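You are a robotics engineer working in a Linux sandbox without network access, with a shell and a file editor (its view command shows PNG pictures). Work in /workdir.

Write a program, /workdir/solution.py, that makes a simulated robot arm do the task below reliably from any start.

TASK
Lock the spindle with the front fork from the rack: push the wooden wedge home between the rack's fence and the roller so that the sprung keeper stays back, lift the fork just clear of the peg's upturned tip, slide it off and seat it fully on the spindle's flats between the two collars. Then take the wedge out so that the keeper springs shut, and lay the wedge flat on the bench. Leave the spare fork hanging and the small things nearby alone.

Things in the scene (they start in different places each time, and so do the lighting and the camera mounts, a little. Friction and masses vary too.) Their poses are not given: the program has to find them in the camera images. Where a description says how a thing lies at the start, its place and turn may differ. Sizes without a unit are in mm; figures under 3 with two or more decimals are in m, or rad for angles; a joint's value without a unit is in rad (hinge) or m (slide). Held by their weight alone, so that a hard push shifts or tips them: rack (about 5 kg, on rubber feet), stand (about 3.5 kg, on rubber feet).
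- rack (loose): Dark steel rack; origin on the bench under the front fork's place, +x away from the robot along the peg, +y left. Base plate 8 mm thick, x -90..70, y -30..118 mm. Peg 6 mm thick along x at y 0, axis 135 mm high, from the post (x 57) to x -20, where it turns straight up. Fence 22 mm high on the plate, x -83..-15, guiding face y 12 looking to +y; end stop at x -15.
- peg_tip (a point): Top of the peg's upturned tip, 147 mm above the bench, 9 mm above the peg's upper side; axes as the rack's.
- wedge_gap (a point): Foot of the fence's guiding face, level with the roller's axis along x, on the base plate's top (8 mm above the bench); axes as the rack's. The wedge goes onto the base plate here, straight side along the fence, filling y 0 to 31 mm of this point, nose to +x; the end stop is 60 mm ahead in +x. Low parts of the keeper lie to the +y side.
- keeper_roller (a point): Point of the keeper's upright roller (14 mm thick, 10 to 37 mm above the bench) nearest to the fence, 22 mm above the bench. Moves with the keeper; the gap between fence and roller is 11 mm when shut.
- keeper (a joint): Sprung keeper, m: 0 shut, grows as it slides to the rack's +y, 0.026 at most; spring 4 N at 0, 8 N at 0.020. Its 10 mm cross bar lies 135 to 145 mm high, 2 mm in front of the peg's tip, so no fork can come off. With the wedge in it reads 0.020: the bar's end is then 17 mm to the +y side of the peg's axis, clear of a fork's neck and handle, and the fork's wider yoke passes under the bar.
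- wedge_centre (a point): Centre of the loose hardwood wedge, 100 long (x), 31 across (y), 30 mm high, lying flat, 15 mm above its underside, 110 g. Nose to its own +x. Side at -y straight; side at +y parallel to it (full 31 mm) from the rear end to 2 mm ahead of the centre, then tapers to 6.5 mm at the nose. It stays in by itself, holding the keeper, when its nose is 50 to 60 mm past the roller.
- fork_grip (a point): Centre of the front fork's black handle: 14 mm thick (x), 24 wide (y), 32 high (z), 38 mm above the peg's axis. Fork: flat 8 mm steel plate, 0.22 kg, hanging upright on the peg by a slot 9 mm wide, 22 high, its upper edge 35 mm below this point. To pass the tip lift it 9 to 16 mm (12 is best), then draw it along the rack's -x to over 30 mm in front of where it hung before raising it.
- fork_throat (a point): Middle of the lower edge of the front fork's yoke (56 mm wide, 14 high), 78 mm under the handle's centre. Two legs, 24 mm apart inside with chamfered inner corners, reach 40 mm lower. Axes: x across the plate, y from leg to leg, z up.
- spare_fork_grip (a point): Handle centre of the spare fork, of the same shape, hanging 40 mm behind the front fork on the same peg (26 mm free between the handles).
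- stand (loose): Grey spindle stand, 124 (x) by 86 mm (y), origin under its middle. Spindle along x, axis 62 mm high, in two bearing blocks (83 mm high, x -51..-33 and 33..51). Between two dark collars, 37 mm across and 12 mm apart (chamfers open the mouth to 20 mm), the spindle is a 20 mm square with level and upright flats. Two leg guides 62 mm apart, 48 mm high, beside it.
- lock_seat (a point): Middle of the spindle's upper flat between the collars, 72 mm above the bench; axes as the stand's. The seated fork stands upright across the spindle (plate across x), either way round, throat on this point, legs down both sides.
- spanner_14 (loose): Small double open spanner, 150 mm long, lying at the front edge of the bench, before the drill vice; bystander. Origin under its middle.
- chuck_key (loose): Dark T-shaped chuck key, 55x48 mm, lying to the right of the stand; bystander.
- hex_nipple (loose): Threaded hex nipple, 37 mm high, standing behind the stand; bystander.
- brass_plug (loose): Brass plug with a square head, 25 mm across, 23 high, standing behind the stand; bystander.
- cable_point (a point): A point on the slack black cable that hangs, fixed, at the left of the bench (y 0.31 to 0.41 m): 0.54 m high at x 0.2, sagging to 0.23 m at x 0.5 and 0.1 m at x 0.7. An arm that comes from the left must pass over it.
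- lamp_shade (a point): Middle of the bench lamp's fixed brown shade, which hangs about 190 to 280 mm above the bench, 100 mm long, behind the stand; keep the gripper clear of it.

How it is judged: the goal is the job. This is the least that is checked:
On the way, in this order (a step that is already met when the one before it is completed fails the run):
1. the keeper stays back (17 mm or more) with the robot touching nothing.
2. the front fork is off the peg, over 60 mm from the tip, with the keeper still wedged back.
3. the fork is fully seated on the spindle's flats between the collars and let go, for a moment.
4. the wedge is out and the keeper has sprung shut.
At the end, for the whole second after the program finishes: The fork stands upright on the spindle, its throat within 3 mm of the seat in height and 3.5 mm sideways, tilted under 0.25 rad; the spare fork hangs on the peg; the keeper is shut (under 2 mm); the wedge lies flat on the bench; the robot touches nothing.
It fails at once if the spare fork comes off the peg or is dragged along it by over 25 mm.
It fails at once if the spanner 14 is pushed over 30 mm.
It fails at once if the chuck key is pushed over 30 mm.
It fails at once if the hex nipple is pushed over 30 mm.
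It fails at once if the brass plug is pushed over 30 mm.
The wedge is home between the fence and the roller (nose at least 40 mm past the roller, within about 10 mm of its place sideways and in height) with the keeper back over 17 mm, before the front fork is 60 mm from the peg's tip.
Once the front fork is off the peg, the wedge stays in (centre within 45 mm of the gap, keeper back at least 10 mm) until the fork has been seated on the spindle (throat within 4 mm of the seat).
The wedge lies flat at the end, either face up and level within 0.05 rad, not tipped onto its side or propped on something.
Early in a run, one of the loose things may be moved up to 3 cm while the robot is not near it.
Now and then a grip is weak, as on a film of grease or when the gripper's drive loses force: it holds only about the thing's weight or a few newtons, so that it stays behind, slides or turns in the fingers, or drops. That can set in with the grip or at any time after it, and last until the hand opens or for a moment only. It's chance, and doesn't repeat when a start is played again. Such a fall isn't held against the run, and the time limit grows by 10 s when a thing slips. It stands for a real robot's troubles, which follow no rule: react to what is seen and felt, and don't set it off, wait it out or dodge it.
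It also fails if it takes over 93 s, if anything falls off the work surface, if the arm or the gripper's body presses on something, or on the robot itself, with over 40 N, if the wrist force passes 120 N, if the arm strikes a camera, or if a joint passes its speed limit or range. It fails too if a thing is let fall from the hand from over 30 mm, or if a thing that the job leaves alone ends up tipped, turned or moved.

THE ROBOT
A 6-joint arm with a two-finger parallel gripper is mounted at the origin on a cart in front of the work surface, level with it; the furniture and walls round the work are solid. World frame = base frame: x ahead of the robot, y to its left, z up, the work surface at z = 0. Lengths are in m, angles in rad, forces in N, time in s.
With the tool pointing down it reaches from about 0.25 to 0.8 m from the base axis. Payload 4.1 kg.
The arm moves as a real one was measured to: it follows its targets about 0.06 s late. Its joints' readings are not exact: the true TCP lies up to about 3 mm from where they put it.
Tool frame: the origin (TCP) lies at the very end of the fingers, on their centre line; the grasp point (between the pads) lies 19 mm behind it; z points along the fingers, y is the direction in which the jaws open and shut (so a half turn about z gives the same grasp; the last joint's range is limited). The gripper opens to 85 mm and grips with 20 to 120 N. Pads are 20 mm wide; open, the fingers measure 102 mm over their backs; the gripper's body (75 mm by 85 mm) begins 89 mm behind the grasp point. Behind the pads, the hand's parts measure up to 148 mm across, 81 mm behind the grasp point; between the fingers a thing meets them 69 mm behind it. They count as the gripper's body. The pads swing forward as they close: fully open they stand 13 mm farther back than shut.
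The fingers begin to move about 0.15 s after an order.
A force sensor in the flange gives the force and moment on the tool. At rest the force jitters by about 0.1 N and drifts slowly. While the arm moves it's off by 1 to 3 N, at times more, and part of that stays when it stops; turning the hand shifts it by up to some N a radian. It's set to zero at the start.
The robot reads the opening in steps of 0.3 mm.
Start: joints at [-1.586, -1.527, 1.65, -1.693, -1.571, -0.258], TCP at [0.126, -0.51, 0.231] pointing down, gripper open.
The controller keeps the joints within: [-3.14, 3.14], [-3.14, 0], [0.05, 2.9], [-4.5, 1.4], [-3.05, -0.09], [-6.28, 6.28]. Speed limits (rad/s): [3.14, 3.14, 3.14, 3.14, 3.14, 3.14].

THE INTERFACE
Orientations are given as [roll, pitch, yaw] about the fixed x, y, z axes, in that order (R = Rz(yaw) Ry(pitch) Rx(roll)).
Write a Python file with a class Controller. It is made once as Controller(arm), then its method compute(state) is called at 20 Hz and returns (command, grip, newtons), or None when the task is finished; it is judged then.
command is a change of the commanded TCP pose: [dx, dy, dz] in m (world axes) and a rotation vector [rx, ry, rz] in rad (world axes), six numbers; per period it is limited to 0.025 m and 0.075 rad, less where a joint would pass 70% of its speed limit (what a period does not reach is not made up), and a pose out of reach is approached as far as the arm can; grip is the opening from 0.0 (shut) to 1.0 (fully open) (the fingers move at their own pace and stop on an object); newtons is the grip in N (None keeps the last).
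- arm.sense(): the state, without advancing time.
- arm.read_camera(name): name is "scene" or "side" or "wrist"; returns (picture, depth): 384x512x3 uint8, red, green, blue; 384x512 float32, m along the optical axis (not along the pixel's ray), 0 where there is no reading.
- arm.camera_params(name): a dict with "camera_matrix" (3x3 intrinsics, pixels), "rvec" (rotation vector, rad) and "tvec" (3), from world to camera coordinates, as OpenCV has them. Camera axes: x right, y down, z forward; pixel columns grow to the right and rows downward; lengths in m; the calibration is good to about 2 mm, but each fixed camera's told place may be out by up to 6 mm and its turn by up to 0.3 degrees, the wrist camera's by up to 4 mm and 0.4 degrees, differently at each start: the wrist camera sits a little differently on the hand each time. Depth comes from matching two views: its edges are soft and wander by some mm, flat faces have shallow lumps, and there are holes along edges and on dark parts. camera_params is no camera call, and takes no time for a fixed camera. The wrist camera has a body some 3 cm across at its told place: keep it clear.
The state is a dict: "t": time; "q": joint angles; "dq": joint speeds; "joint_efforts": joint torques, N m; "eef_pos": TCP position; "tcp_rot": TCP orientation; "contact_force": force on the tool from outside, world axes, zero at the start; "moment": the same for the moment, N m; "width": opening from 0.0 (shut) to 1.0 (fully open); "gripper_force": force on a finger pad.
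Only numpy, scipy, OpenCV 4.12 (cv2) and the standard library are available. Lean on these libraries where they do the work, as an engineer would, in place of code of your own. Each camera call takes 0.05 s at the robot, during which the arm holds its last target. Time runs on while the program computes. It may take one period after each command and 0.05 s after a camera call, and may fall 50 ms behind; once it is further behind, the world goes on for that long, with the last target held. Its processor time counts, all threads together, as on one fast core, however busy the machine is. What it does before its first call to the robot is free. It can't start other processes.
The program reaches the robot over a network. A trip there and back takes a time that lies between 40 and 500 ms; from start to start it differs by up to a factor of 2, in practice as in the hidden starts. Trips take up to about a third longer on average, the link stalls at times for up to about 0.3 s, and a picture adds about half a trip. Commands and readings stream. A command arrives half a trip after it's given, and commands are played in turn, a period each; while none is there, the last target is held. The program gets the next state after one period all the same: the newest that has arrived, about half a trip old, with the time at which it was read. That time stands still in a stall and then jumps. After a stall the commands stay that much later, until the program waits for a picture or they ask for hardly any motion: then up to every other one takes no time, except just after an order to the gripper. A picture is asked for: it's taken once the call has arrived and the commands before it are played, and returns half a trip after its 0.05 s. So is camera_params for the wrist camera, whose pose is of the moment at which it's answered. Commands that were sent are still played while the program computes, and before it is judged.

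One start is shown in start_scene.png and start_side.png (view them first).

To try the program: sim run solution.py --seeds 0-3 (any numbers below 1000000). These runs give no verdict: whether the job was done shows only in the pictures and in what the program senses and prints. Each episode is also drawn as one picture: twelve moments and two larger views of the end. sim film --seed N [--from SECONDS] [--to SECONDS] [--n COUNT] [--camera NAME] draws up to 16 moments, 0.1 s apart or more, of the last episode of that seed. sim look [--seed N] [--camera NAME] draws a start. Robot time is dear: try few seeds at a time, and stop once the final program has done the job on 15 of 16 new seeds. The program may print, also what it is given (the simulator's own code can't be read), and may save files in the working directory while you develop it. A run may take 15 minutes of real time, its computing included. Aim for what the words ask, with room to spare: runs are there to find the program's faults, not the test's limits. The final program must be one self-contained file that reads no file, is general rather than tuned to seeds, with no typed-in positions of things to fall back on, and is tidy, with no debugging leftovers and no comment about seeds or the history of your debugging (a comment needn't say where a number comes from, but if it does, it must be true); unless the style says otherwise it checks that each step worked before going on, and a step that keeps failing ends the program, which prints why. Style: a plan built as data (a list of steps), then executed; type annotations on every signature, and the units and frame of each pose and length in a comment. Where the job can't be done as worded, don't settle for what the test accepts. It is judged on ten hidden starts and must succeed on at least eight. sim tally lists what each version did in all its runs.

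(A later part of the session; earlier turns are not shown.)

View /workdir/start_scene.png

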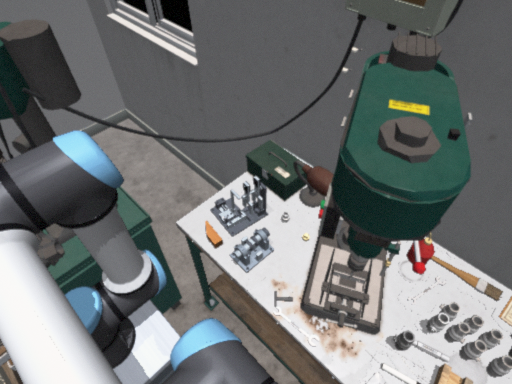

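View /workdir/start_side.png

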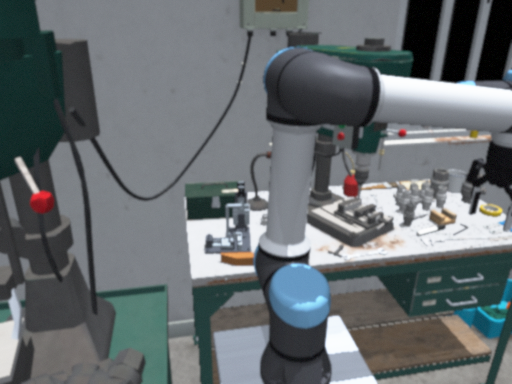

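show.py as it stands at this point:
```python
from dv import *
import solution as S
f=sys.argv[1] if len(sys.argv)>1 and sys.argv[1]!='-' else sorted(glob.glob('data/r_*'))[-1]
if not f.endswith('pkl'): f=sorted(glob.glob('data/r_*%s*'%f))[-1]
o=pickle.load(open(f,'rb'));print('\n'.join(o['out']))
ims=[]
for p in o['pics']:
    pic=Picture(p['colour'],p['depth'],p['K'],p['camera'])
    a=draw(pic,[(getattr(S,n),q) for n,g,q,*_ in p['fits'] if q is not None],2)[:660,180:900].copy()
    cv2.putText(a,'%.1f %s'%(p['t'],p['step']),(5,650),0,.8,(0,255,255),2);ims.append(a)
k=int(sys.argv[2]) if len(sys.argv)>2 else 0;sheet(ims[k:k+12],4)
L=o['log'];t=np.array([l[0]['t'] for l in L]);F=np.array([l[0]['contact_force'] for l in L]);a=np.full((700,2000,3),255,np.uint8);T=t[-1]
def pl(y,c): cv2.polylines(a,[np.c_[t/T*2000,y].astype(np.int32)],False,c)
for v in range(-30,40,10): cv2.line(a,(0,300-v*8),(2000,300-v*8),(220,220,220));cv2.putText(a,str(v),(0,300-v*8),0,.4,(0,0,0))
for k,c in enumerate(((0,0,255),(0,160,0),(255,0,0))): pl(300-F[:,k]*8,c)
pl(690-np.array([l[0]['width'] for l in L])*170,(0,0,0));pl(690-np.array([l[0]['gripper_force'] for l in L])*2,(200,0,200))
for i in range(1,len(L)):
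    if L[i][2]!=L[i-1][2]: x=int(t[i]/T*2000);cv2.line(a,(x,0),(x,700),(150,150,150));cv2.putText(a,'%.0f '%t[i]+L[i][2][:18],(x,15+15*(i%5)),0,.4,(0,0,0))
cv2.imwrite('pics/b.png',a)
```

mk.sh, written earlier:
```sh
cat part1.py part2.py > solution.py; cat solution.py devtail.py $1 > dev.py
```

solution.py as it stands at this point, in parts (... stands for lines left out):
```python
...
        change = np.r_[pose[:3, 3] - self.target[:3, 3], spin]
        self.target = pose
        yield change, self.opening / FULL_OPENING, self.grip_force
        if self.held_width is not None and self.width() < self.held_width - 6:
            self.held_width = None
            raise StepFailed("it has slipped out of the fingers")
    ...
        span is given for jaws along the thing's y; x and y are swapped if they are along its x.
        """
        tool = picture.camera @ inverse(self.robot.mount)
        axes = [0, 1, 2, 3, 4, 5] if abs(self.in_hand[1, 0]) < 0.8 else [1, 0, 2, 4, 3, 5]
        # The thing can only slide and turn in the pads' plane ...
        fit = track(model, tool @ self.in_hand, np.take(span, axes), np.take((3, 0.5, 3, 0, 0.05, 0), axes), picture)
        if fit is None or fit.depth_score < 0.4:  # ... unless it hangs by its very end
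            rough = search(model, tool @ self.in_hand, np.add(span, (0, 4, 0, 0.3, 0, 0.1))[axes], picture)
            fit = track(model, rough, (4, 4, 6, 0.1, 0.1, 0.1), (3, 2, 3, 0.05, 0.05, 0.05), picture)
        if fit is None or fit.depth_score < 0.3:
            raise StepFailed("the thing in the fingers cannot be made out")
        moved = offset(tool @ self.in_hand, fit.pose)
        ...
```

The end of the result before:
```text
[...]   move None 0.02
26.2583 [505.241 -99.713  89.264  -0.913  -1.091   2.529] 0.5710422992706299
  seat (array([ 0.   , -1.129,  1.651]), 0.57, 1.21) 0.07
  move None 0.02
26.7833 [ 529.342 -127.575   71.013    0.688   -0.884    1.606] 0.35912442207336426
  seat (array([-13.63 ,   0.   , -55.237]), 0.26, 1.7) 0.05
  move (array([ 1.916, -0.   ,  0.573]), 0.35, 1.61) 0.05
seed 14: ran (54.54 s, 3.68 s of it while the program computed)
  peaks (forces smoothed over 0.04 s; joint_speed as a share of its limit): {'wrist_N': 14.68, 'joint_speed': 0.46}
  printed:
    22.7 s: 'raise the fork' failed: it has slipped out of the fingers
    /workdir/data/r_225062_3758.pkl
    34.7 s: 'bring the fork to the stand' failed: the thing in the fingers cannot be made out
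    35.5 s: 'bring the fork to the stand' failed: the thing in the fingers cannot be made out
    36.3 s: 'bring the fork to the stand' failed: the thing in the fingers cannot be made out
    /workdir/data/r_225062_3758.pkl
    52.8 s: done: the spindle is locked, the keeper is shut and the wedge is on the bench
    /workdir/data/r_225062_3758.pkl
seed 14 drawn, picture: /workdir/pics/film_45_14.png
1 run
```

```bash
cd /workdir && python3 show.py 3758 8 | sed -n '48,100p'
```

View /workdir/pics/a.png

```text
     FORK [-0.01  0.02  0.13  0.    0.15 -0.  ] d 0.70 n 120 e 0.72
21.9 raise the fork
22.7 s: 'raise the fork' failed: it has slipped out of the fingers
23.3 find the fork
  look t=24.2 dev [-0.   -0.01 -0.  ] F [ 1.04  0.69 -0.79] w 41.1 scale 0.9985 z -1.1
     RACK [-0.09 -0.03 -0.1   0.    0.    0.02] d 0.33 n 140 e 0.93
     STAND [ 0.02 -0.08 -0.02  0.    0.   -0.01] d 0.36 n 106 e 0.95
     FORK None
  look t=25.7 dev [-0.01  0.01 -0.  ] F [ 0.24  0.86 -0.73] w 41.1 scale 0.9985 z -1.1
     RACK [-0.28 -0.03  0.49  0.    0.   -0.03] d 0.28 n 138 e 0.98
     STAND [-0.61  0.07  0.54  0.    0.   -0.13] d 0.37 n 114 e 0.94
25.7 turn the fallen fork
25.7 pick up the fallen fork
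32.5 bring the fork to the stand
  look t=34.7 dev [ 0.29 -0.1   0.14] F [ 1.    0.61 -2.49] w 5.6 scale 0.9985 z -1.1
     RACK None
     STAND [-0.37 -1.09 -0.07  0.    0.   -0.65] d 0.55 n 82 e 0.90
     FORK [-0.28  0.36  1.2   0.38  0.   -0.  ] d 0.29 n 105 e 0.72
     FORK [-0.38  2.36  0.56 -1.58 -0.15 -1.25] d 0.30 n 105 e 0.72
34.7 s: 'bring the fork to the stand' failed: the thing in the fingers cannot be made out
34.7 bring the fork to the stand
  look t=35.5 dev [ 0.27 -0.1   0.14] F [ 0.36  0.28 -2.03] w 5.6 scale 0.9985 z -1.1
     RACK None
     STAND [ 0.04  0.18  0.04  0.    0.   -0.12] d 0.53 n 78 e 0.85
     FORK [-0.29  0.74  1.25  0.06 -0.    0.  ] d 0.28 n 105 e 0.73
     FORK [-0.29  2.23  0.47 -1.16 -0.33 -0.8 ] d 0.29 n 104 e 0.71
35.5 s: 'bring the fork to the stand' failed: the thing in the fingers cannot be made out
35.5 bring the fork to the stand
  look t=36.3 dev [ 0.27 -0.1   0.14] F [ 0.63  0.63 -2.22] w 5.6 scale 0.9985 z -1.1
     RACK None
     STAND [ 0.07 -0.12 -0.08  0.    0.    0.36] d 0.53 n 79 e 0.85
     FORK [-0.31  0.72  0.99 -0.01 -0.   -0.  ] d 0.29 n 107 e 0.72
     FORK [-0.04  2.75  1.44 -1.53  0.23 -0.63] d 0.30 n 107 e 0.74
36.3 s: 'bring the fork to the stand' failed: the thing in the fingers cannot be made out
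36.3 bring the fork to the stand
  look t=37.2 dev [ 0.27 -0.1   0.14] F [ 0.5   1.03 -2.44] w 5.6 scale 0.9985 z -1.1
     RACK None
     STAND [ 0.    0.15 -0.1   0.    0.   -0.04] d 0.54 n 76 e 0.81
     FORK [-0.29  0.56  1.23  0.19  0.    0.  ] d 0.30 n 106 e 0.71
     FORK [-0.25  2.5   0.59 -1.28 -0.28 -0.9 ] d 0.31 n 103 e 0.71
37.2 seat the fork
40.3 check the fork is seated
  look t=42.7 dev [-0.01  0.01 -0.01] F [ 1.15  0.4  -0.45] w 41.1 scale 0.9985 z -1.1
     RACK [ 0.22  0.16 -0.53  0.    0.    0.08] d 0.43 n 138 e 0.97
     STAND [ 0.53  0.14 -0.12  0.    0.    0.72] d 0.32 n 101 e 0.96
     FORK [-0.42  0.93 -0.75  0.16  0.45  2.06] d 0.28 n 120 e 0.85
42.7 grasp the wedge again
  look t=44.5 dev [-0.01 -0.    0.02] F [ 0.59  0.91 -0.38] w 41.1 scale 0.9985 z -1.1
     RACK [ 0.04  0.13  0.07  0.    0.   -0.06] d 0.42 n 142 e 0.94
     STAND [-0.    1.09 -0.19  0.    0.   -0.12] d 0.52 n 88 e 0.87
     WEDGE [-6.53  6.44 -0.38  0.    0.    4.57] d 0.80 n 84 e 0.99
     WEDGE [ -0.29  -5.99  -0.29   0.     0.   -10.16] d 0.76 n 43 e 0.55
     WEDGE [-17.35  -0.9   -0.31   0.     0.   -10.16] d 0.74 n 42 e 0.53
```

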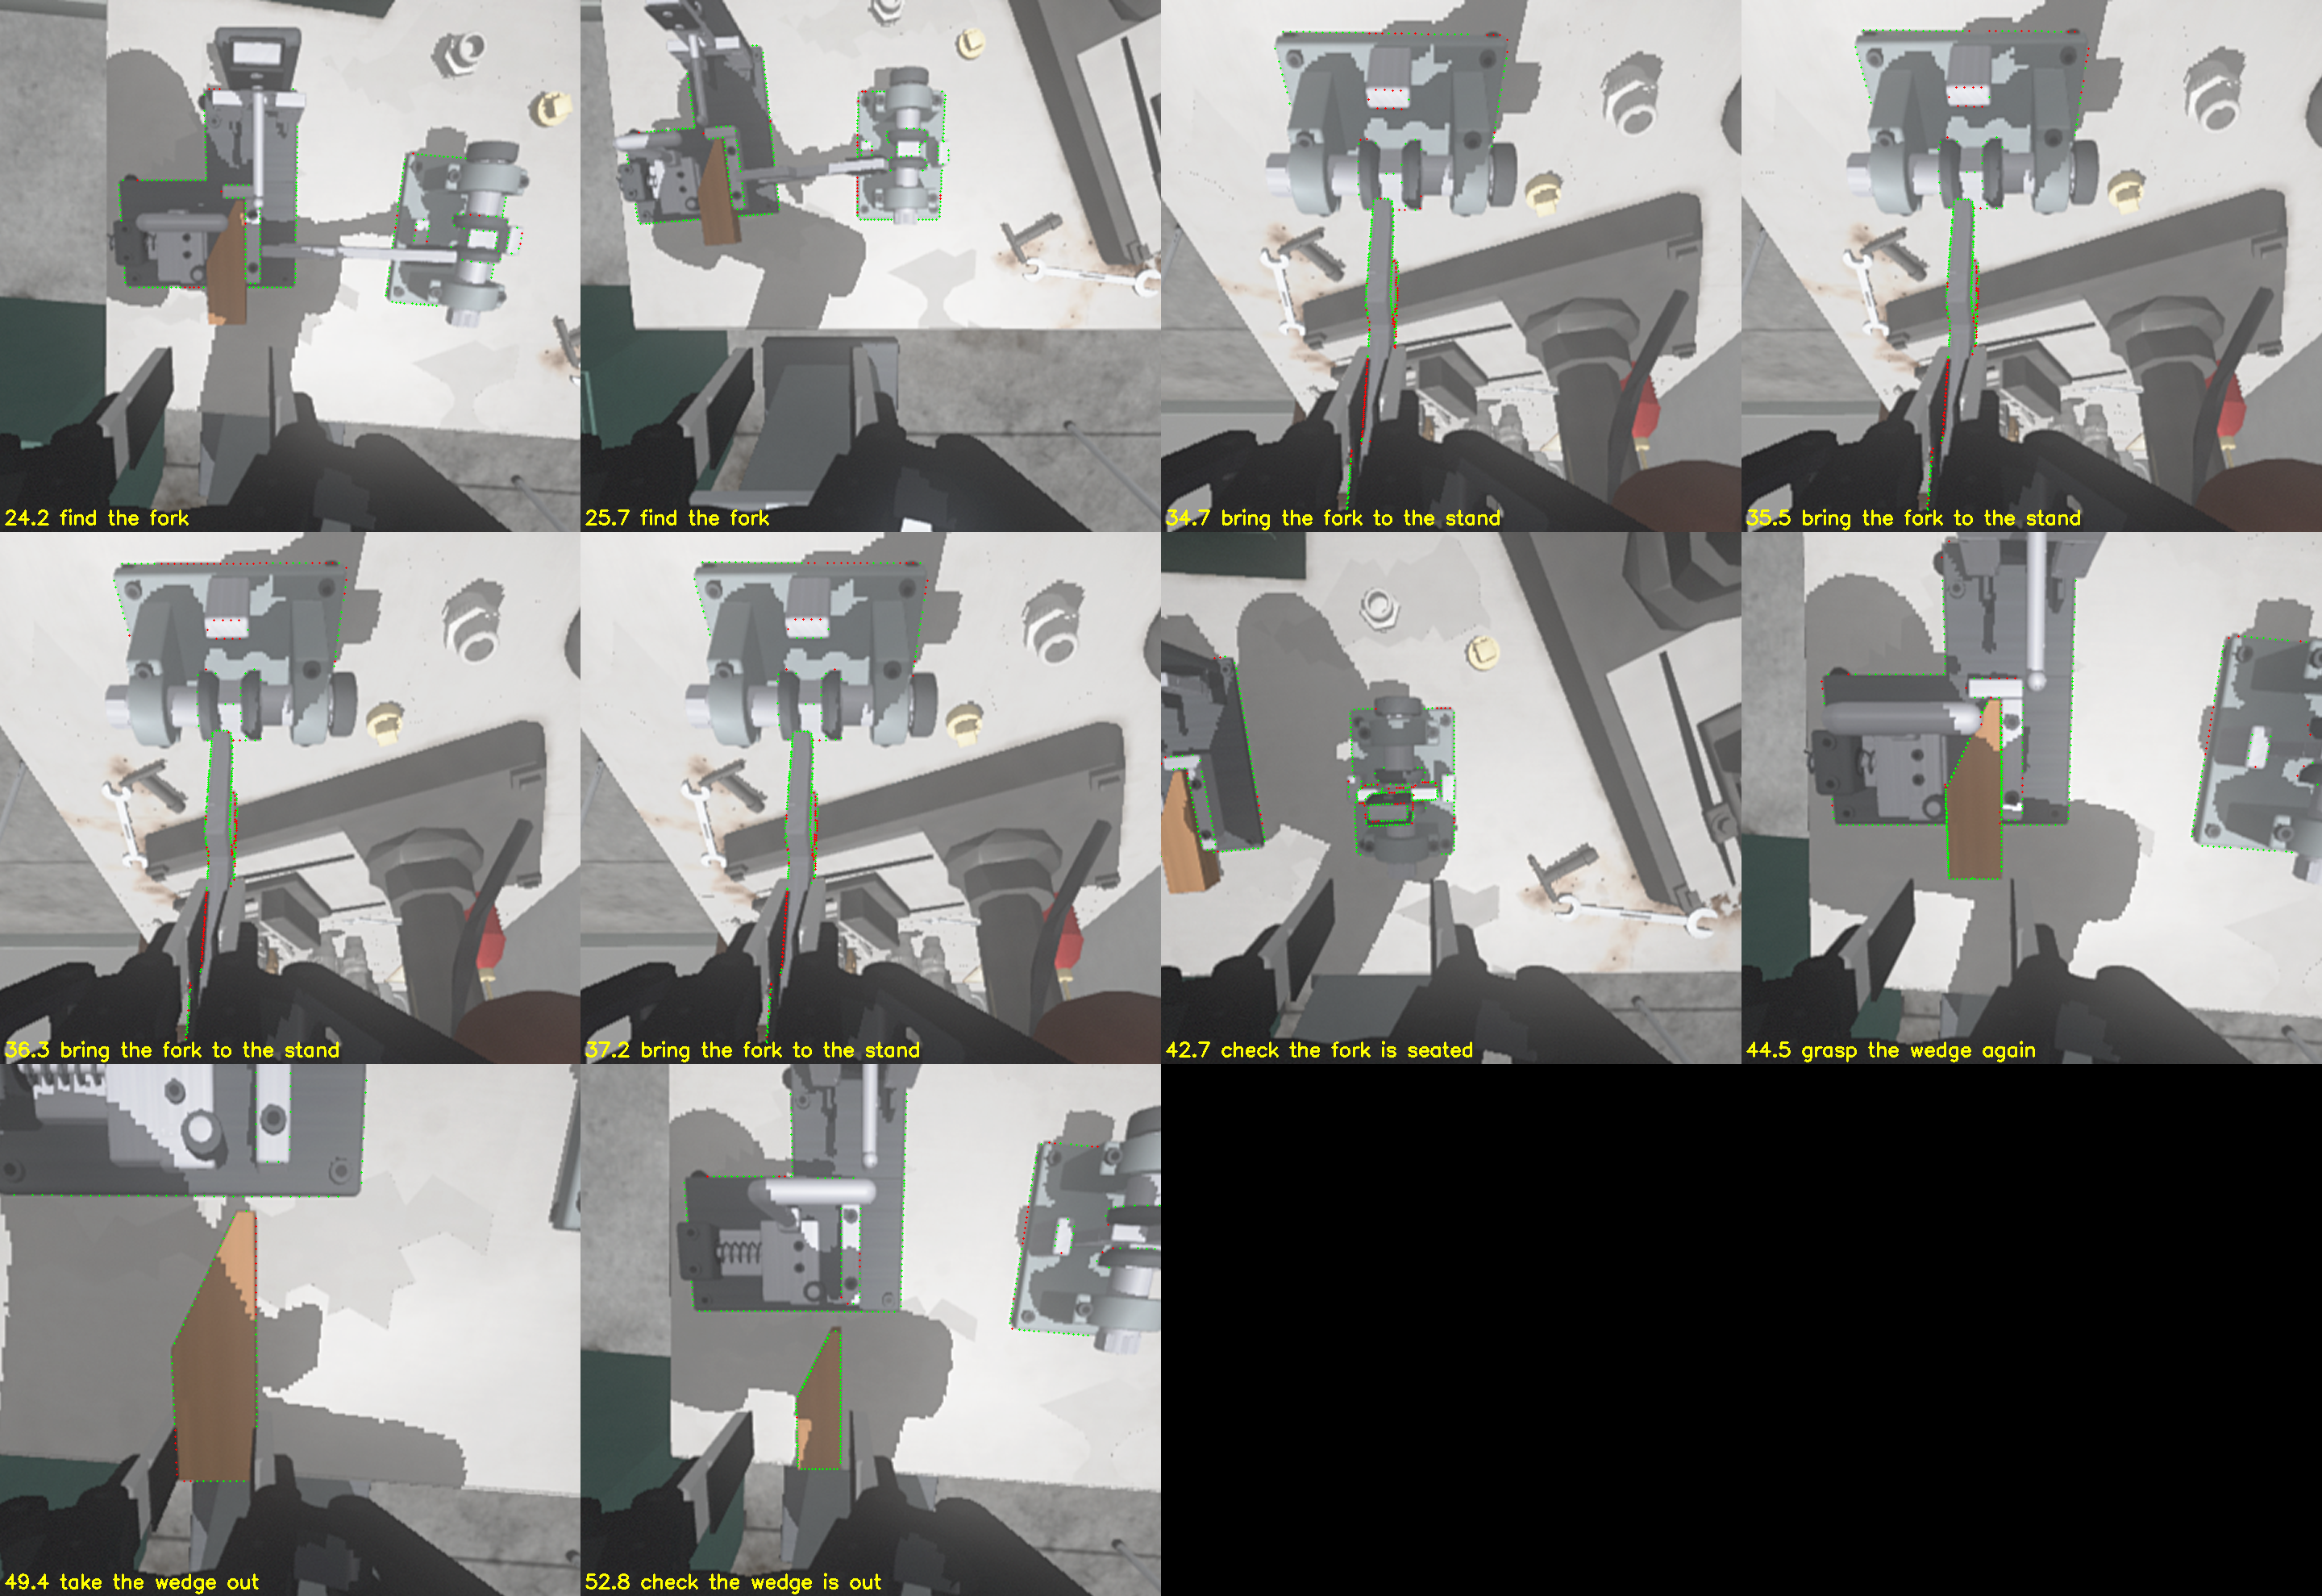

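```bash
cd /workdir && python3 - <<'E'
def edit(fn, pairs):
    s=open(fn).read()
    for a,b in pairs:
        assert s.count(a)==1,(s.count(a),a)
        s=s.replace(a,b)
    open(fn,'w').write(s)
edit('/workdir/part2.py',[
('''        axes = [0, 1, 2, 3, 4, 5] if abs(self.in_hand[1, 0]) < 0.8 else [1, 0, 2, 4, 3, 5]
''','''        edge_on = abs(self.in_hand[1, 0]) > 0.8  # the camera then sees less of it
        axes, good_score = ([1, 0, 2, 4, 3, 5], 0.2) if edge_on else ([0, 1, 2, 3, 4, 5], 0.4)
'''),
('fit.depth_score < 0.4:  # ... unless','fit.depth_score < good_score:  # ... unless'),
('if fit is None or fit.depth_score < 0.3:','if fit is None or fit.depth_score < 0.75 * good_score:'),
('self.width() < self.held_width - 6:','self.width() < max(self.held_width - 6, self.held_width / 2):'),
])
E
sh mk.sh; awk 'length>120{print FILENAME": "FNR": "length}' solution.py; sed -n '/^class Job/,$p' solution.py | head -c 29500
```

```text
class Job:
    """What is known of the scene, and the actions that the plan is made of.

    Spans and spreads (see search and refine) are [x, y, z (mm), rotations (rad)] in the
    thing's own frame.
    """

    rack: Array         # poses in the world, first set by survey
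    stand: Array
    wedge: Array
    fork: Array
    in_hand: Array      # the gripped thing's pose in the tool's frame
    bench_edges: Array  # lines a x + b y + c = 0 (m, world) round the bench top, negative inside
    obstacles: Array    # points (m, world) on everything round a fallen fork

    def __init__(self, robot: Robot) -> None:
        self.robot = robot
        self.fork_place = "unknown"  # or "peg", "off the peg", "hand", "fallen", "seat"

    # ---- moving

    def at_height(self, pose: Array, z: float) -> Array:
        """The pose (world) moved to z (mm) above the bench."""
        return shift(z=z - self.height(pose)) @ pose

    def height(self, pose: Array) -> float:
        """The pose's height (mm) above the bench."""
        return float(pose[2, 3] - self.robot.bench_z) / MM

    def held_pose(self) -> Array:
        """The gripped thing's pose (world) at the tool's target."""
        return self.robot.target @ self.in_hand

    def carry(self, *poses: Array, speed: float, force_limit: float = np.inf) -> Action:
        """Move the gripped thing through poses (world); see Robot.move."""
        yield from self.robot.move(*[pose @ inverse(self.in_hand) for pose in poses],
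                                   speed=speed, force_limit=force_limit)

    def while_gripping(self, action: Action) -> Action:
        """Run an action, but break it off as soon as the grip goes weak."""
        for command in action:
            yield command
            self.robot.feel_grip()

    def travel(self, goal: Array) -> Action:
        """Take the empty hand to a tool pose (world), over the top unless it is close by."""
        start, wound = self.robot.target, self.robot.wound_heading()
        swing = heading(goal) - wound
        z = max(self.height(start), self.height(goal))
        if np.linalg.norm(goal[:2, 3] - start[:2, 3]) > 45 * MM or abs(swing) > 1.2:
            z = max(z, TRAVEL_Z)
        leave, arrive = ([self.at_height(end, UNDER_DRILL), self.at_height(clear_of_drill(end), UNDER_DRILL)]
                         if drill_gap(end[:3, 3]) < DRILL_GAP - 1 else [] for end in (start, goal))
        over = [self.at_height(clear_of_drill(end), z) for end in (start, goal)]
        if abs(swing) > 2.2:  # turn upright, the way that unwinds the last joint
            over[1:1] = [poses_from([*(over[0][:3, 3] * (1 - u) + over[1][:3, 3] * u), 0, 0, wound + swing * u])
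                         @ HAND_DOWN for u in (0.2, 0.5, 0.8)]
        for pose in leave:
            yield from self.robot.move(pose, speed=0.2)
        yield from self.robot.move(*over, *arrive[::-1], goal, speed=0.15 if arrive else 0.3)

    def grasp(self, tool: Array, thing: Array, width: float, force: float) -> Action:
        """Come down on a thing `width` (mm) wide and grip it with `force` (N); poses in the world."""
        yield from self.travel(shift(z=45) @ tool)
        yield from self.robot.move(tool, speed=0.07, force_limit=25)
        self.in_hand = inverse(tool) @ thing
        yield from self.robot.grip(width, force)

    # ---- seeing

    def look(self, *needed: str) -> Action:
        """Return a Picture, having followed the rack and the stand in it; the needed ones must show."""
        picture = yield from self.robot.look()
        for name, model in (("rack", RACK), ("stand", STAND)):
            fit = track(model, getattr(self, name), (35, 35, 0, 0, 0, 0.1), (3, 3, 2, 0, 0, 0.03), picture)
            if fit and (name in needed or (fit.edge_share > 0.7 and fit.edge_count > 45)):
                setattr(self, name, fit.pose)
            elif name in needed:
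                raise StepFailed(f"the {name} cannot be made out")
        return picture

    def see_held(self, model: Model, span: ArrayLike, picture: Picture) -> Array:
        """Update where the gripped thing sits; return how it has moved in the fingers (see offset).

        span is given for jaws along the thing's y; x and y are swapped if they are along its x.
        """
        tool = picture.camera @ inverse(self.robot.mount)
        edge_on = abs(self.in_hand[1, 0]) > 0.8  # the camera then sees less of it
        axes, good_score = ([1, 0, 2, 4, 3, 5], 0.2) if edge_on else ([0, 1, 2, 3, 4, 5], 0.4)
        # The thing can only slide and turn in the pads' plane ...
        fit = track(model, tool @ self.in_hand, np.take(span, axes), np.take((3, 0.5, 3, 0, 0.05, 0), axes), picture)
        if fit is None or fit.depth_score < good_score:  # ... unless it hangs by its very end
            rough = search(model, tool @ self.in_hand, np.add(span, (0, 4, 0, 0.3, 0, 0.1))[axes], picture)
            fit = track(model, rough, (4, 4, 6, 0.1, 0.1, 0.1), (3, 2, 3, 0.05, 0.05, 0.05), picture)
        if fit is None or fit.depth_score < 0.75 * good_score:
            raise StepFailed("the thing in the fingers cannot be made out")
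        moved = offset(tool @ self.in_hand, fit.pose)
        self.in_hand = inverse(tool) @ fit.pose
        return moved

    def check_grip(self, model: Model, span: ArrayLike, picture: Picture) -> None:
        """Fail unless the gripped thing still sits where it did and the pads still press on it."""
        moved = self.see_held(model, span, picture)  # mm and rad, the thing's frame
        if np.linalg.norm(moved[:3]) > 4.5 or abs(moved[4]) > 0.08:
            raise StepFailed(f"it has slipped {np.linalg.norm(moved[:3]):.0f} mm in the fingers")
        self.robot.feel_grip()

    def fixtures(self) -> list[tuple[Model, Array]]:
        """The rack, its keeper both shut and back, and the stand, with their poses (world)."""
        return [(RACK, self.rack), (KEEPER, self.rack), (KEEPER, self.rack @ shift(y=20)), (STAND, self.stand)]

    def clearance(self, points: Array) -> float:
        """Least distance (mm) of points (m, world) from the fixtures."""
        return min(model.distance_at(pose, points).min() for model, pose in self.fixtures()) / MM

    def bench_margin(self, points: Array) -> float:
        """Least distance (mm) of points (m, world) inside the bench's edge."""
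        return -(points[:, :2] @ self.bench_edges[:, :2].T + self.bench_edges[:, 2]).max() / MM

    def go_to_overlook(self) -> Action:
        """Bring the hand from its start to where the camera sees the whole work area."""
        yield from self.robot.move(APPROACH, OVERLOOK, speed=0.35)
        yield from self.robot.settle()
        miss = np.linalg.norm(offset(OVERLOOK, self.robot.tool())[:3])  # mm
        if miss > 30:
            raise StepFailed(f"the hand has stopped {miss:.0f} mm short")

    def survey(self) -> Action:
        """Calibrate the camera, and find the rack, the stand, the wedge and the bench's edge."""
        picture = yield from self.robot.look()
        self.robot.calibrate_mount(picture)
        self.robot.calibrate_depth(picture)
        cloud, bench = picture.cloud(), self.robot.bench_z
        peg_high, spindle_high = (cloud[np.abs(cloud[:, 2] - z * MM) < 9 * MM] for z in (141, 76))  # m, world
        away = np.linspace(-1.5, 1.5, 13)  # rad: +x is away from the robot; the stand is symmetric
        for name, fit in (("rack", find_anywhere(RACK, peg_high, bench, away, picture)),
                          ("stand", find_anywhere(STAND, spindle_high, bench, away, picture)),
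                          ("wedge", find_wedge(picture))):
            if fit is None:
                raise StepFailed(f"the {name} cannot be found")
            setattr(self, name, fit.pose)
        self.fork = self.rack @ FORK_HUNG
        level = cloud[np.abs(cloud[:, 2] - bench) < 2 * MM, :2]
        crowded = KDTree(level).query_ball_point(level, 8 * MM, return_length=True) >= 6
        self.bench_edges = ConvexHull(level[crowded]).equations

    # ---- the wedge

    def see_wedge(self, picture: Picture) -> None:
        """Find the wedge lying free: where it was last, or wherever its colour shows."""
        anywhere = find_wedge(picture)
        fit = best_fit([track(WEDGE, guess, (30, 20, 8, 0, 0.25, 0.2), (3, 3, 2, 0.005, 0.05, 0.03), picture)
                        for guess in [levelled(self.wedge)] + ([anywhere.pose] if anywhere else [])])
        if fit is None:
            raise StepFailed("the wedge cannot be made out")
        self.wedge = fit.pose

    def grasp_wedge(self) -> Action:
        """Look at the wedge from 105 mm above the bench, and grip its rear."""
        yield from self.robot.release()
        yield from self.travel(self.at_height(levelled(self.wedge @ WEDGE_GRASP), 105) @ HAND_DOWN)
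        picture = yield from self.look()
        self.robot.calibrate_depth(picture)
        self.see_wedge(picture)
        rear = self.wedge @ WEDGE_GRASP
        pitch = offset(levelled(rear), rear)[4]  # rad; only a propped wedge has any
        tool = levelled(rear) @ turn(y=pitch if abs(pitch) > 0.035 else 0.0) @ HAND_DOWN
        tool = max((shift(z=rise) @ tool for rise in (0, 5, 10)),  # mm: higher, if a finger needs the room
                   key=lambda raised: min(self.clearance(apply(raised, FINGERS)), 1.5))
        yield from self.grasp(tool, self.wedge, WEDGE_WIDTH, FIRM)

    def drop_wedge(self) -> Action:
        """Give up this grip; the wedge is never carried more than 12 mm above its support."""
        if self.robot.held_width is not None:
            self.wedge = self.held_pose()
        yield from self.robot.release()

    def draw_wedge(self) -> Action:
        """If the wedge's nose is over the rack's plate, draw it straight back until it is clear."""
        if RACK.distance_at(self.rack, apply(self.held_pose(), WEDGE.corners)).min() > 3 * MM:
            return
        lifted = shift(z=2) @ self.held_pose()
        back = -150 - offset(self.rack, lifted)[0]  # mm along the rack's x
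        yield from self.carry(lifted, speed=0.03)
        yield from self.carry(shift(*self.rack[:3, 0] * min(back, 0)) @ lifted, speed=0.06, force_limit=30)

    def wedge_path(self, goal: Array) -> list[Array]:
        """Wedge poses (world) that lead low over the bench to `goal`, round the fixtures."""
        start = self.at_height(levelled(self.held_pose()), WEDGE_CARRY_Z)
        swing = offset(start, goal)[5]

        def path(bulge: Array) -> list[Array]:  # bulge: m, world, at the path's middle
            return [poses_from([*(start[:3, 3] * (1 - u) + goal[:3, 3] * u + bulge * np.sin(np.pi * u)),
                                0, 0, heading(start) + swing * u]) for u in np.linspace(0, 1, 9)]

        def merit(bulge: Array) -> float:  # mm of room, less a share of the detour
            poses = path(bulge)[1:-1]
            gap = self.clearance(np.vstack([apply(pose, WEDGE_WITH_FINGERS) for pose in poses]))
            margin = self.bench_margin(np.array(poses)[:, :3, 3])
            return min(gap, 12) + min(margin, 25) - 0.1 * np.linalg.norm(bulge) / MM

        # The bulges tried are in mm along the rack's axes.
        return path(max((self.rack[:3, :3] @ [x, y, 0] * MM for x in (0, -12, -25) for y in (0, 20, 40)), key=merit))

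    def bring_wedge(self) -> Action:
        """Carry the wedge to WEDGE_READY, and see that it has not slipped."""
        yield from self.draw_wedge()
        path = self.wedge_path(self.rack @ WEDGE_READY)
        yield from self.carry(path[0], speed=0.08)
        yield from self.while_gripping(self.carry(*path[1:], speed=0.12, force_limit=30))
        picture = yield from self.look("rack")
        self.check_grip(WEDGE, (30, 0, 12, 0, 0.3, 0), picture)

    def push_wedge(self) -> Action:
        """Push the wedge along the fence, see that it is home, set it down and let go."""
        yield from self.carry(self.rack @ WEDGE_READY, speed=0.08)
        yield from self.carry(self.rack @ WEDGE_PUSHED, speed=0.045, force_limit=32)
        picture = yield from self.look("rack")
        self.see_held(WEDGE, (55, 0, 8, 0, 0.2, 0), picture)
        error = offset(self.rack @ WEDGE_HOME, self.held_pose())  # mm and rad, rack's axes
        if error[0] < -4 or abs(error[2]) > 6 or abs(error[4]) > 0.08:
            raise StepFailed(f"the wedge has slipped and is {-error[0]:.0f} mm short of home")
        yield from self.carry(shift(z=0.8 - error[2]) @ self.held_pose(), speed=0.03)
        yield from self.robot.release()
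        self.wedge = self.rack @ WEDGE_HOME

    def check_keeper_back(self) -> Action:
        """With the hand away, see that the wedge holds the keeper back."""
        yield from self.travel(self.rack @ RACK_VIEW)
        picture = yield from self.look("rack")
        travel = keeper_travel(self.rack, picture)  # mm
        if travel < 18:
            raise StepFailed(f"the keeper is only {travel:.0f} mm back")

    def take_wedge_out(self) -> Action:
        """Draw the wedge out of the rack, and see that it has come along."""
        yield from self.draw_wedge()
        picture = yield from self.look()
        self.check_grip(WEDGE, (30, 0, 12, 0, 0.3, 0), picture)

    def lay_wedge(self) -> Action:
        """Lay the wedge before the rack, clear of the fixtures and of the bench's edge."""
        def pose(place: Sequence[float]) -> Array:  # place: x, y (mm) and yaw (rad) in the rack's frame
            return self.rack @ shift(place[0], place[1], 15.5) @ turn(z=place[2])

        def merit(place: Sequence[float]) -> float:  # mm of room, less shares of the turn and the way
            gap = self.clearance(apply(pose(place), WEDGE_WITH_FINGERS))
            margin = self.bench_margin(apply(pose(place), WEDGE.corners))
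            return 5 * min(gap, 9) + min(margin, 8) - 3 * place[2] - 0.03 * np.hypot(place[0] + 150, place[1] - 28)

        rest = pose(max(itertools.product((-152, -146, -140, -132), (28, 48, 68), (0, 0.5, 0.8, 1.1)), key=merit))
        yield from self.while_gripping(self.carry(*self.wedge_path(shift(z=9) @ rest), speed=0.1))
        yield from self.while_gripping(self.carry(rest, speed=0.025, force_limit=20))
        yield from self.robot.release()
        self.wedge = rest

    def check_wedge_out(self) -> Action:
        """Raise the hand, and see that the keeper is shut and the wedge lies flat."""
        yield from self.robot.move(self.at_height(self.robot.target, 140),
                                   self.rack @ shift(-130, 28, 150) @ HAND_DOWN, speed=0.25)
        picture = yield from self.look("rack")
        self.see_wedge(picture)
        travel = keeper_travel(self.rack, picture)  # mm
        if travel > 2:
            raise StepFailed(f"the keeper is still {travel:.0f} mm back")
        if tilt(self.wedge) > 0.04 or self.height(self.wedge) > 17.5:
            raise StepFailed("the wedge does not lie flat on the bench")

    # ---- the fork

    def seat_error(self) -> Array:
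        """Where the fork's throat is from the seat: mm, stand's axes."""
        return offset(self.stand @ FORK_SEATED @ FORK_THROAT, self.fork @ FORK_THROAT)[:3]

    def find_fork(self) -> Action:
        """Look where the fork was last: on the peg or in the stand; failing that, everywhere."""
        yield from self.robot.release()
        by_stand = np.linalg.norm(offset(self.stand, self.fork)[:2]) < 50  # mm
        by_peg = np.linalg.norm(offset(self.rack, self.fork)[:2]) < 80     # mm
        if by_stand or by_peg:
            yield from self.travel(clear_of_drill(self.stand @ STAND_VIEW) if by_stand else self.rack @ RACK_VIEW)
            picture = yield from self.look("stand" if by_stand else "rack")
            guess = self.stand @ FORK_SEATED if by_stand else self.rack @ FORK_HUNG
            fit = track(FORK, guess, (16, 4, 4, 0.1, 0.15, 0.2), (3, 2, 2, 0.04, 0.04, 0.04), picture)
            if fit and self.classify_fork(fit.pose) != "fallen":
                return
        yield from self.find_fallen_fork()

    def classify_fork(self, pose: Array) -> str:
        """Note the fork's pose (world) and return its place."""
        self.fork = pose
        on_peg, in_seat = np.abs(offset(self.rack @ FORK_HUNG, pose)[:3]), np.abs(self.seat_error())  # mm
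        if tilt(pose) < 0.3 and np.all(on_peg < (25, 8, 5)):
            self.fork_place = "peg"
        elif tilt(pose) < 0.22 and np.all(in_seat < (3.2, 3.2, 2.5)):
            self.fork_place = "seat"
        else:
            self.fork_place = "fallen"
        return self.fork_place

    def at_rack(self, x: float, y: float, z: float) -> Array:
        """The upright fork (world) at x, y, z (mm, rack's frame), the same way round as when gripped."""
        return self.rack @ shift(x, y, z) @ turn(z=np.pi * (self.fork[:3, 0] @ self.rack[:3, 0] < 0))

    def grasp_fork(self) -> Action:
        """Grip the hanging fork's handle, with the hand the way round that it must be at the stand."""
        x = offset(self.rack, self.fork)[0]  # mm along the peg
        turned = self.seated_pose(inverse(FORK_GRASP @ HAND_DOWN))[:3, 0] @ self.stand[:3, 0] < 0
        self.fork = self.rack @ shift(x=x) @ FORK_HUNG @ turn(z=np.pi * turned)
        yield from self.grasp(self.fork @ FORK_GRASP @ HAND_DOWN, self.fork, HANDLE_SIZE[1], LIGHT)

    def lift_fork(self) -> Action:
        """Lift the fork to pass the peg's tip, and see that it has come along."""
        yield from self.carry(shift(z=FORK_LIFT) @ self.fork, speed=0.04)
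        picture = yield from self.robot.look()
        self.check_grip(FORK, (10, 0, 16, 0, 0.2, 0), picture)

    def slide_fork_off(self) -> Action:
        """Draw the fork over the tip, feeling for a catch, and see that it has not stayed hooked."""
        lifted = shift(z=FORK_LIFT) @ self.fork
        drawn = self.at_rack(FORK_DRAWN_X, 0, offset(self.rack, lifted)[2])
        yield from self.while_gripping(self.carry(lifted, drawn, speed=0.05, force_limit=12))
        picture = yield from self.robot.look()
        self.check_grip(FORK, (10, 0, 16, 0, 0.2, 0), picture)
        self.fork_place = "off the peg"

    def hang_fork_back(self) -> Action:
        """After a failure at the rack: let the fork down on the peg if it is still over it."""
        self.fork_place = "unknown"
        if self.robot.held_width is not None:
            picture = yield from self.robot.look()
            self.see_held(FORK, (15, 0, 20, 0, 0.7, 0), picture)
            x, _, z = offset(self.rack @ FORK_HUNG @ FORK_SLOT, self.held_pose() @ FORK_SLOT)[:3]  # mm, rack's axes
            if x < -32:  # past the tip after all
                yield from self.carry(self.at_rack(FORK_DRAWN_X, 0, self.height(self.held_pose())),
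                                      speed=0.05, force_limit=12)
                self.fork_place = "off the peg"
                return
            back = shift(*self.rack[:3, 0] * max(-6 - x, 0)) @ self.held_pose()
            yield from self.carry(back, shift(z=min(2 - z, 0)) @ back, speed=0.03, force_limit=12)
        yield from self.robot.release()

    def raise_fork(self) -> Action:
        """Raise the fork before the peg, and move it aside from the rack."""
        yield from self.carry(self.at_rack(FORK_DRAWN_X, 0, FORK_CARRY_Z - 10),
                              self.at_rack(FORK_DRAWN_X, -45, FORK_CARRY_Z), speed=0.16, force_limit=20)
        self.fork_place = "hand"

    def seated_pose(self, in_hand: Array) -> Array:
        """The seated fork (world), given its pose in the tool's frame.  It is turned round to keep
        a leaning hand on the robot's side or the left, or else the camera away from the drill press."""
        seated, tool = self.stand @ FORK_SEATED, inverse(in_hand)  # tool: fork's frame
        lean = tool[1, 2] - tool[0, 2]  # positive if the wrist is on the far side or the right
        camera = seated @ tool @ self.robot.mount
        return seated @ turn(z=np.pi * (lean > 0 if abs(lean) > 0.3 else drill_gap(camera[:3, 3]) < CAMERA_GAP))

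    def bring_fork(self) -> Action:
        """Carry the fork over the stand, and see both in one picture."""
        hover = clear_of_drill(self.at_height(self.seated_pose(self.in_hand), FORK_CARRY_Z))
        yield from self.carry(hover, speed=0.16)
        picture = yield from self.look("stand")
        self.see_held(FORK, (12, 0, 32, 0, 0.4, 0), picture)

    def seat_fork(self) -> Action:
        """Lower the fork between the collars until it bears on the flat, and let go."""
        seated = self.stand @ FORK_SEATED @ turn(z=np.pi * (self.held_pose()[:3, 0] @ self.stand[:3, 0] < 0))
        yield from self.carry(self.at_height(seated, FORK_ENTRY_Z), speed=0.1)
        free = self.robot.force()
        for depth in (0.5, 1.5, 2.5, 3.5):  # mm past the seat, until the spindle is felt
            yield from self.carry(shift(z=-depth) @ seated, speed=0.04, force_limit=30)
            if (self.robot.force() - free)[2] > 4:
                break
        yield from self.robot.release()
        self.fork, self.fork_place = seated, "unknown"

    def recover_fork(self) -> Action:
        """After a failure away from the rack: raise the fork if it is still held, else open up."""
        if self.robot.held_width is None:
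            self.fork, self.fork_place = self.held_pose(), "unknown"
            yield from self.robot.release()
        elif self.height(self.held_pose()) < FORK_ENTRY_Z:
            yield from self.carry(self.at_height(self.held_pose(), FORK_ENTRY_Z), speed=0.08)

    def check_fork_seated(self) -> Action:
        """With the hand away, see that the fork stands on its seat."""
        yield from self.find_fork()
        if self.fork_place != "seat":
            raise StepFailed(f"the fork's throat is {np.round(self.seat_error())} mm off the seat")

    # ---- a fallen fork

    def find_fallen_fork(self) -> Action:
        """Find the fork among what the known things do not explain, and note what lies round it."""
        self.fork_place = "unknown"
        yield from self.travel(OVERLOOK)
        picture = yield from self.look()
        known = [*self.fixtures(), (WEDGE, self.wedge)]
        points = picture.cloud(picture.smooth(), stride=1)
        heights = (points[:, 2] - self.robot.bench_z) / MM  # mm above the bench
        ranges = np.linalg.norm(points - OVERLOOK[:3, 3], axis=1) / MM  # mm from the TCP
        points = points[(heights > 4) & (heights < 250) & (ranges < 420)]
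        strays = points[np.min([model.distance_at(pose, points) for model, pose in known], axis=0) > 4 * MM]
        near = strays[drill_gap(strays) > 10]
        fit = find_perched_fork(near, self.stand, picture) or find_lying_fork(near, picture)
        if fit is None:
            raise StepFailed("the fork cannot be found")
        self.classify_fork(fit.pose)
        others = strays[FORK.distance_at(fit.pose, strays) > 6 * MM][::4]
        self.obstacles = np.vstack([others] + [apply(pose, model.points) for model, pose in known])

    def fork_grasp(self, fork: Array, for_seating: bool) -> Array | None:
        """A free tool pose (world) for gripping a fork at this pose (world), if there is one.

        The jaws close on the handle or the neck, on the edges or across the plate, and the hand
        may lean about their axis.  The hold must also suit what follows: seating the fork, or
        else laying it flat.
        """
        # Holds: the turn (rad) about the fork's axis, mm down it from the handle's centre, and
        # the lean (rad) from it.  At the neck the pads must lean enough to miss the handle.
        if for_seating:
            holds = [(twist, 0, lean) for twist in (0, np.pi / 2) for lean in np.arange(0, MAX_LEAN, 0.1)]
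            holds += [(twist, down, lean) for twist, down in ((0, 42), (np.pi / 2, 46)) for lean in (0.8, 0.9)]
        else:
            holds = [(0, down, side * lean) for down in (0, 42) for side in (-1, 1) for lean in np.arange(1, 2.1, 0.14)]
        options = []
        for flip, (twist, down, lean), reach in itertools.product((0, np.pi), holds, (19, 10, 4, 2, 0, -2)):
            # The tool's pose in the fork's frame; reach: mm of the TCP past the fork's axis.
            grip = shift(z=-down) @ turn(z=twist) @ turn(y=lean) @ shift(z=-reach) @ HAND_DOWN
            tool = fork @ turn(z=flip) @ grip
            from_vertical, hand = np.pi - tilt(tool), apply(tool, HAND.corners)
            if from_vertical > MAX_LEAN or hand[:, 2].min() < self.robot.bench_z + 0.5 * MM or not in_free_room(hand):
                continue
            if not for_seating and (np.sign(lean) * apply(grip, HAND.corners)[:, 0]).min() < -6.5 * MM:
                continue  # the fingertips would meet the bench before the fork lay on it
            poses = [tool, self.seated_pose(inverse(grip)) @ grip] if for_seating else [tool]
            if min(map(elbow_room, poses)) > MIN_ELBOW_ROOM:
                cost = max(from_vertical, lean * for_seating) - 0.02 * reach + 0.005 * down + 0.5 * twist
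                options.append((cost + 0.1 * abs(heading(tool)) + 0.2 * (lean < 0), poses))
        near = self.obstacles[np.linalg.norm(self.obstacles - fork[:3, 3], axis=1) < 250 * MM]
        for _, poses in sorted(options, key=lambda option: option[0]):
            way_down = (shift(z=z) @ pose for pose in poses for z in (0, 15, 30, 60, 100))
            if all(self.clearance(apply(pose, FINGERS)) > 3 and HAND.distance_at(pose, near).min() > 0
                   for pose in way_down):
                return poses[0]
        return None

    def take_fallen_fork(self, tool: Array) -> Action:
        """Grip the fallen fork with the tool at this pose (world), and raise it."""
        fork = self.fork @ turn(z=np.pi * (self.fork[:3, 1] @ tool[:3, 1] > 0))  # its +x on the camera's side
        yield from self.travel(clear_of_drill(self.at_height(tool, TRAVEL_Z)))
        size = NECK_SIZE if offset(fork, tool)[2] < -25 else HANDLE_SIZE
        yield from self.grasp(tool, fork, size[np.argmax(np.abs(tool[:3, 1] @ fork[:3, :2]))], FIRM)
        yield from self.carry(shift(z=30) @ self.held_pose(), speed=0.06, force_limit=25)
        raised = self.at_height(self.held_pose(), max(self.height(self.held_pose()), FORK_ENTRY_Z))
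        yield from self.carry(raised, clear_of_drill(self.at_height(raised, FORK_CARRY_Z)), speed=0.2)

    def turning_place(self) -> Array:
        """A pose (world), flat before the rack, at which the fork can be gripped for seating."""
        # The legs' heading (rad) and the handle's y and x (mm), in the rack's frame.
        for legs, y, x in itertools.product((1.57, 1.3, 1.85, -1.57), (20, 0, 40, -20, 60, 90), (-165, -155, -180)):
            place = self.rack @ shift(x, y, 7.5) @ turn(z=legs) @ turn(y=-np.pi / 2)
            if (self.bench_margin(apply(place, FORK.corners)) > 3
                    and FORK.distance_at(place, self.obstacles).min() > 6 * MM
                    and self.fork_grasp(place, for_seating=True) is not None):
                return place
        raise StepFailed("there is no free place to turn the fork")

    def turn_fallen_fork(self) -> Action:
        """If the fork cannot be gripped for seating where it lies, lay it where it can."""
        if self.fork_grasp(self.fork, for_seating=True) is not None:
            return
        tool = self.fork_grasp(self.fork, for_seating=False)
        if tool is None:
            raise StepFailed("the hand cannot get at the fork")
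        place = self.turning_place()
        yield from self.take_fallen_fork(tool)
        place = place @ turn(z=np.pi * (inverse(self.in_hand)[0, 2] > 0))  # the hand stays above it
        yield from self.carry(self.at_height(place, FORK_CARRY_Z), shift(z=25) @ place, speed=0.2)
        yield from self.carry(shift(z=2) @ place, speed=0.035, force_limit=25)
        yield from self.robot.release()
        yield from self.robot.move(self.at_height(self.robot.target, TRAVEL_Z), speed=0.3)
        picture = yield from self.robot.look()
        fit = track(FORK, place, (3, 8, 10, 0.15, 0.05, 0.05), (2, 3, 3, 0.05, 0.05, 0.05), picture)
        if fit is None:
            raise StepFailed("the fork is not where it was laid")
        self.fork = fit.pose

    def pick_up_fallen_fork(self) -> Action:
        """Grip the fallen fork's handle so that it can be seated, and raise it."""
        tool = self.fork_grasp(self.fork, for_seating=True)
        if tool is None:
            raise StepFailed("the fork cannot be gripped for seating")
        yield from self.take_fallen_fork(tool)
        self.fork_place = "hand"

    def leave_fallen_fork(self) -> Action:
        """After a failure with the fork lost or still lying: open up and search afresh."""
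        self.fork_place = "unknown"
        yield from self.robot.release()
        yield from self.travel(OVERLOOK)


# ----------------------------------------------------------------------------------- plan

@dataclass(frozen=True)
class Step:
    """One entry of the plan."""
    name: str
    action: Callable[[Job], Action]              # raises StepFailed unless it worked
    resume: str                                  # the step to go on from after a failure ...
    undo: Callable[[Job], Action] | None = None  # ... once this has been done
    if_fork: str | None = None                   # the step is skipped unless the fork is there


PLAN = [
    Step("go to the overlook", Job.go_to_overlook, "go to the overlook"),
```

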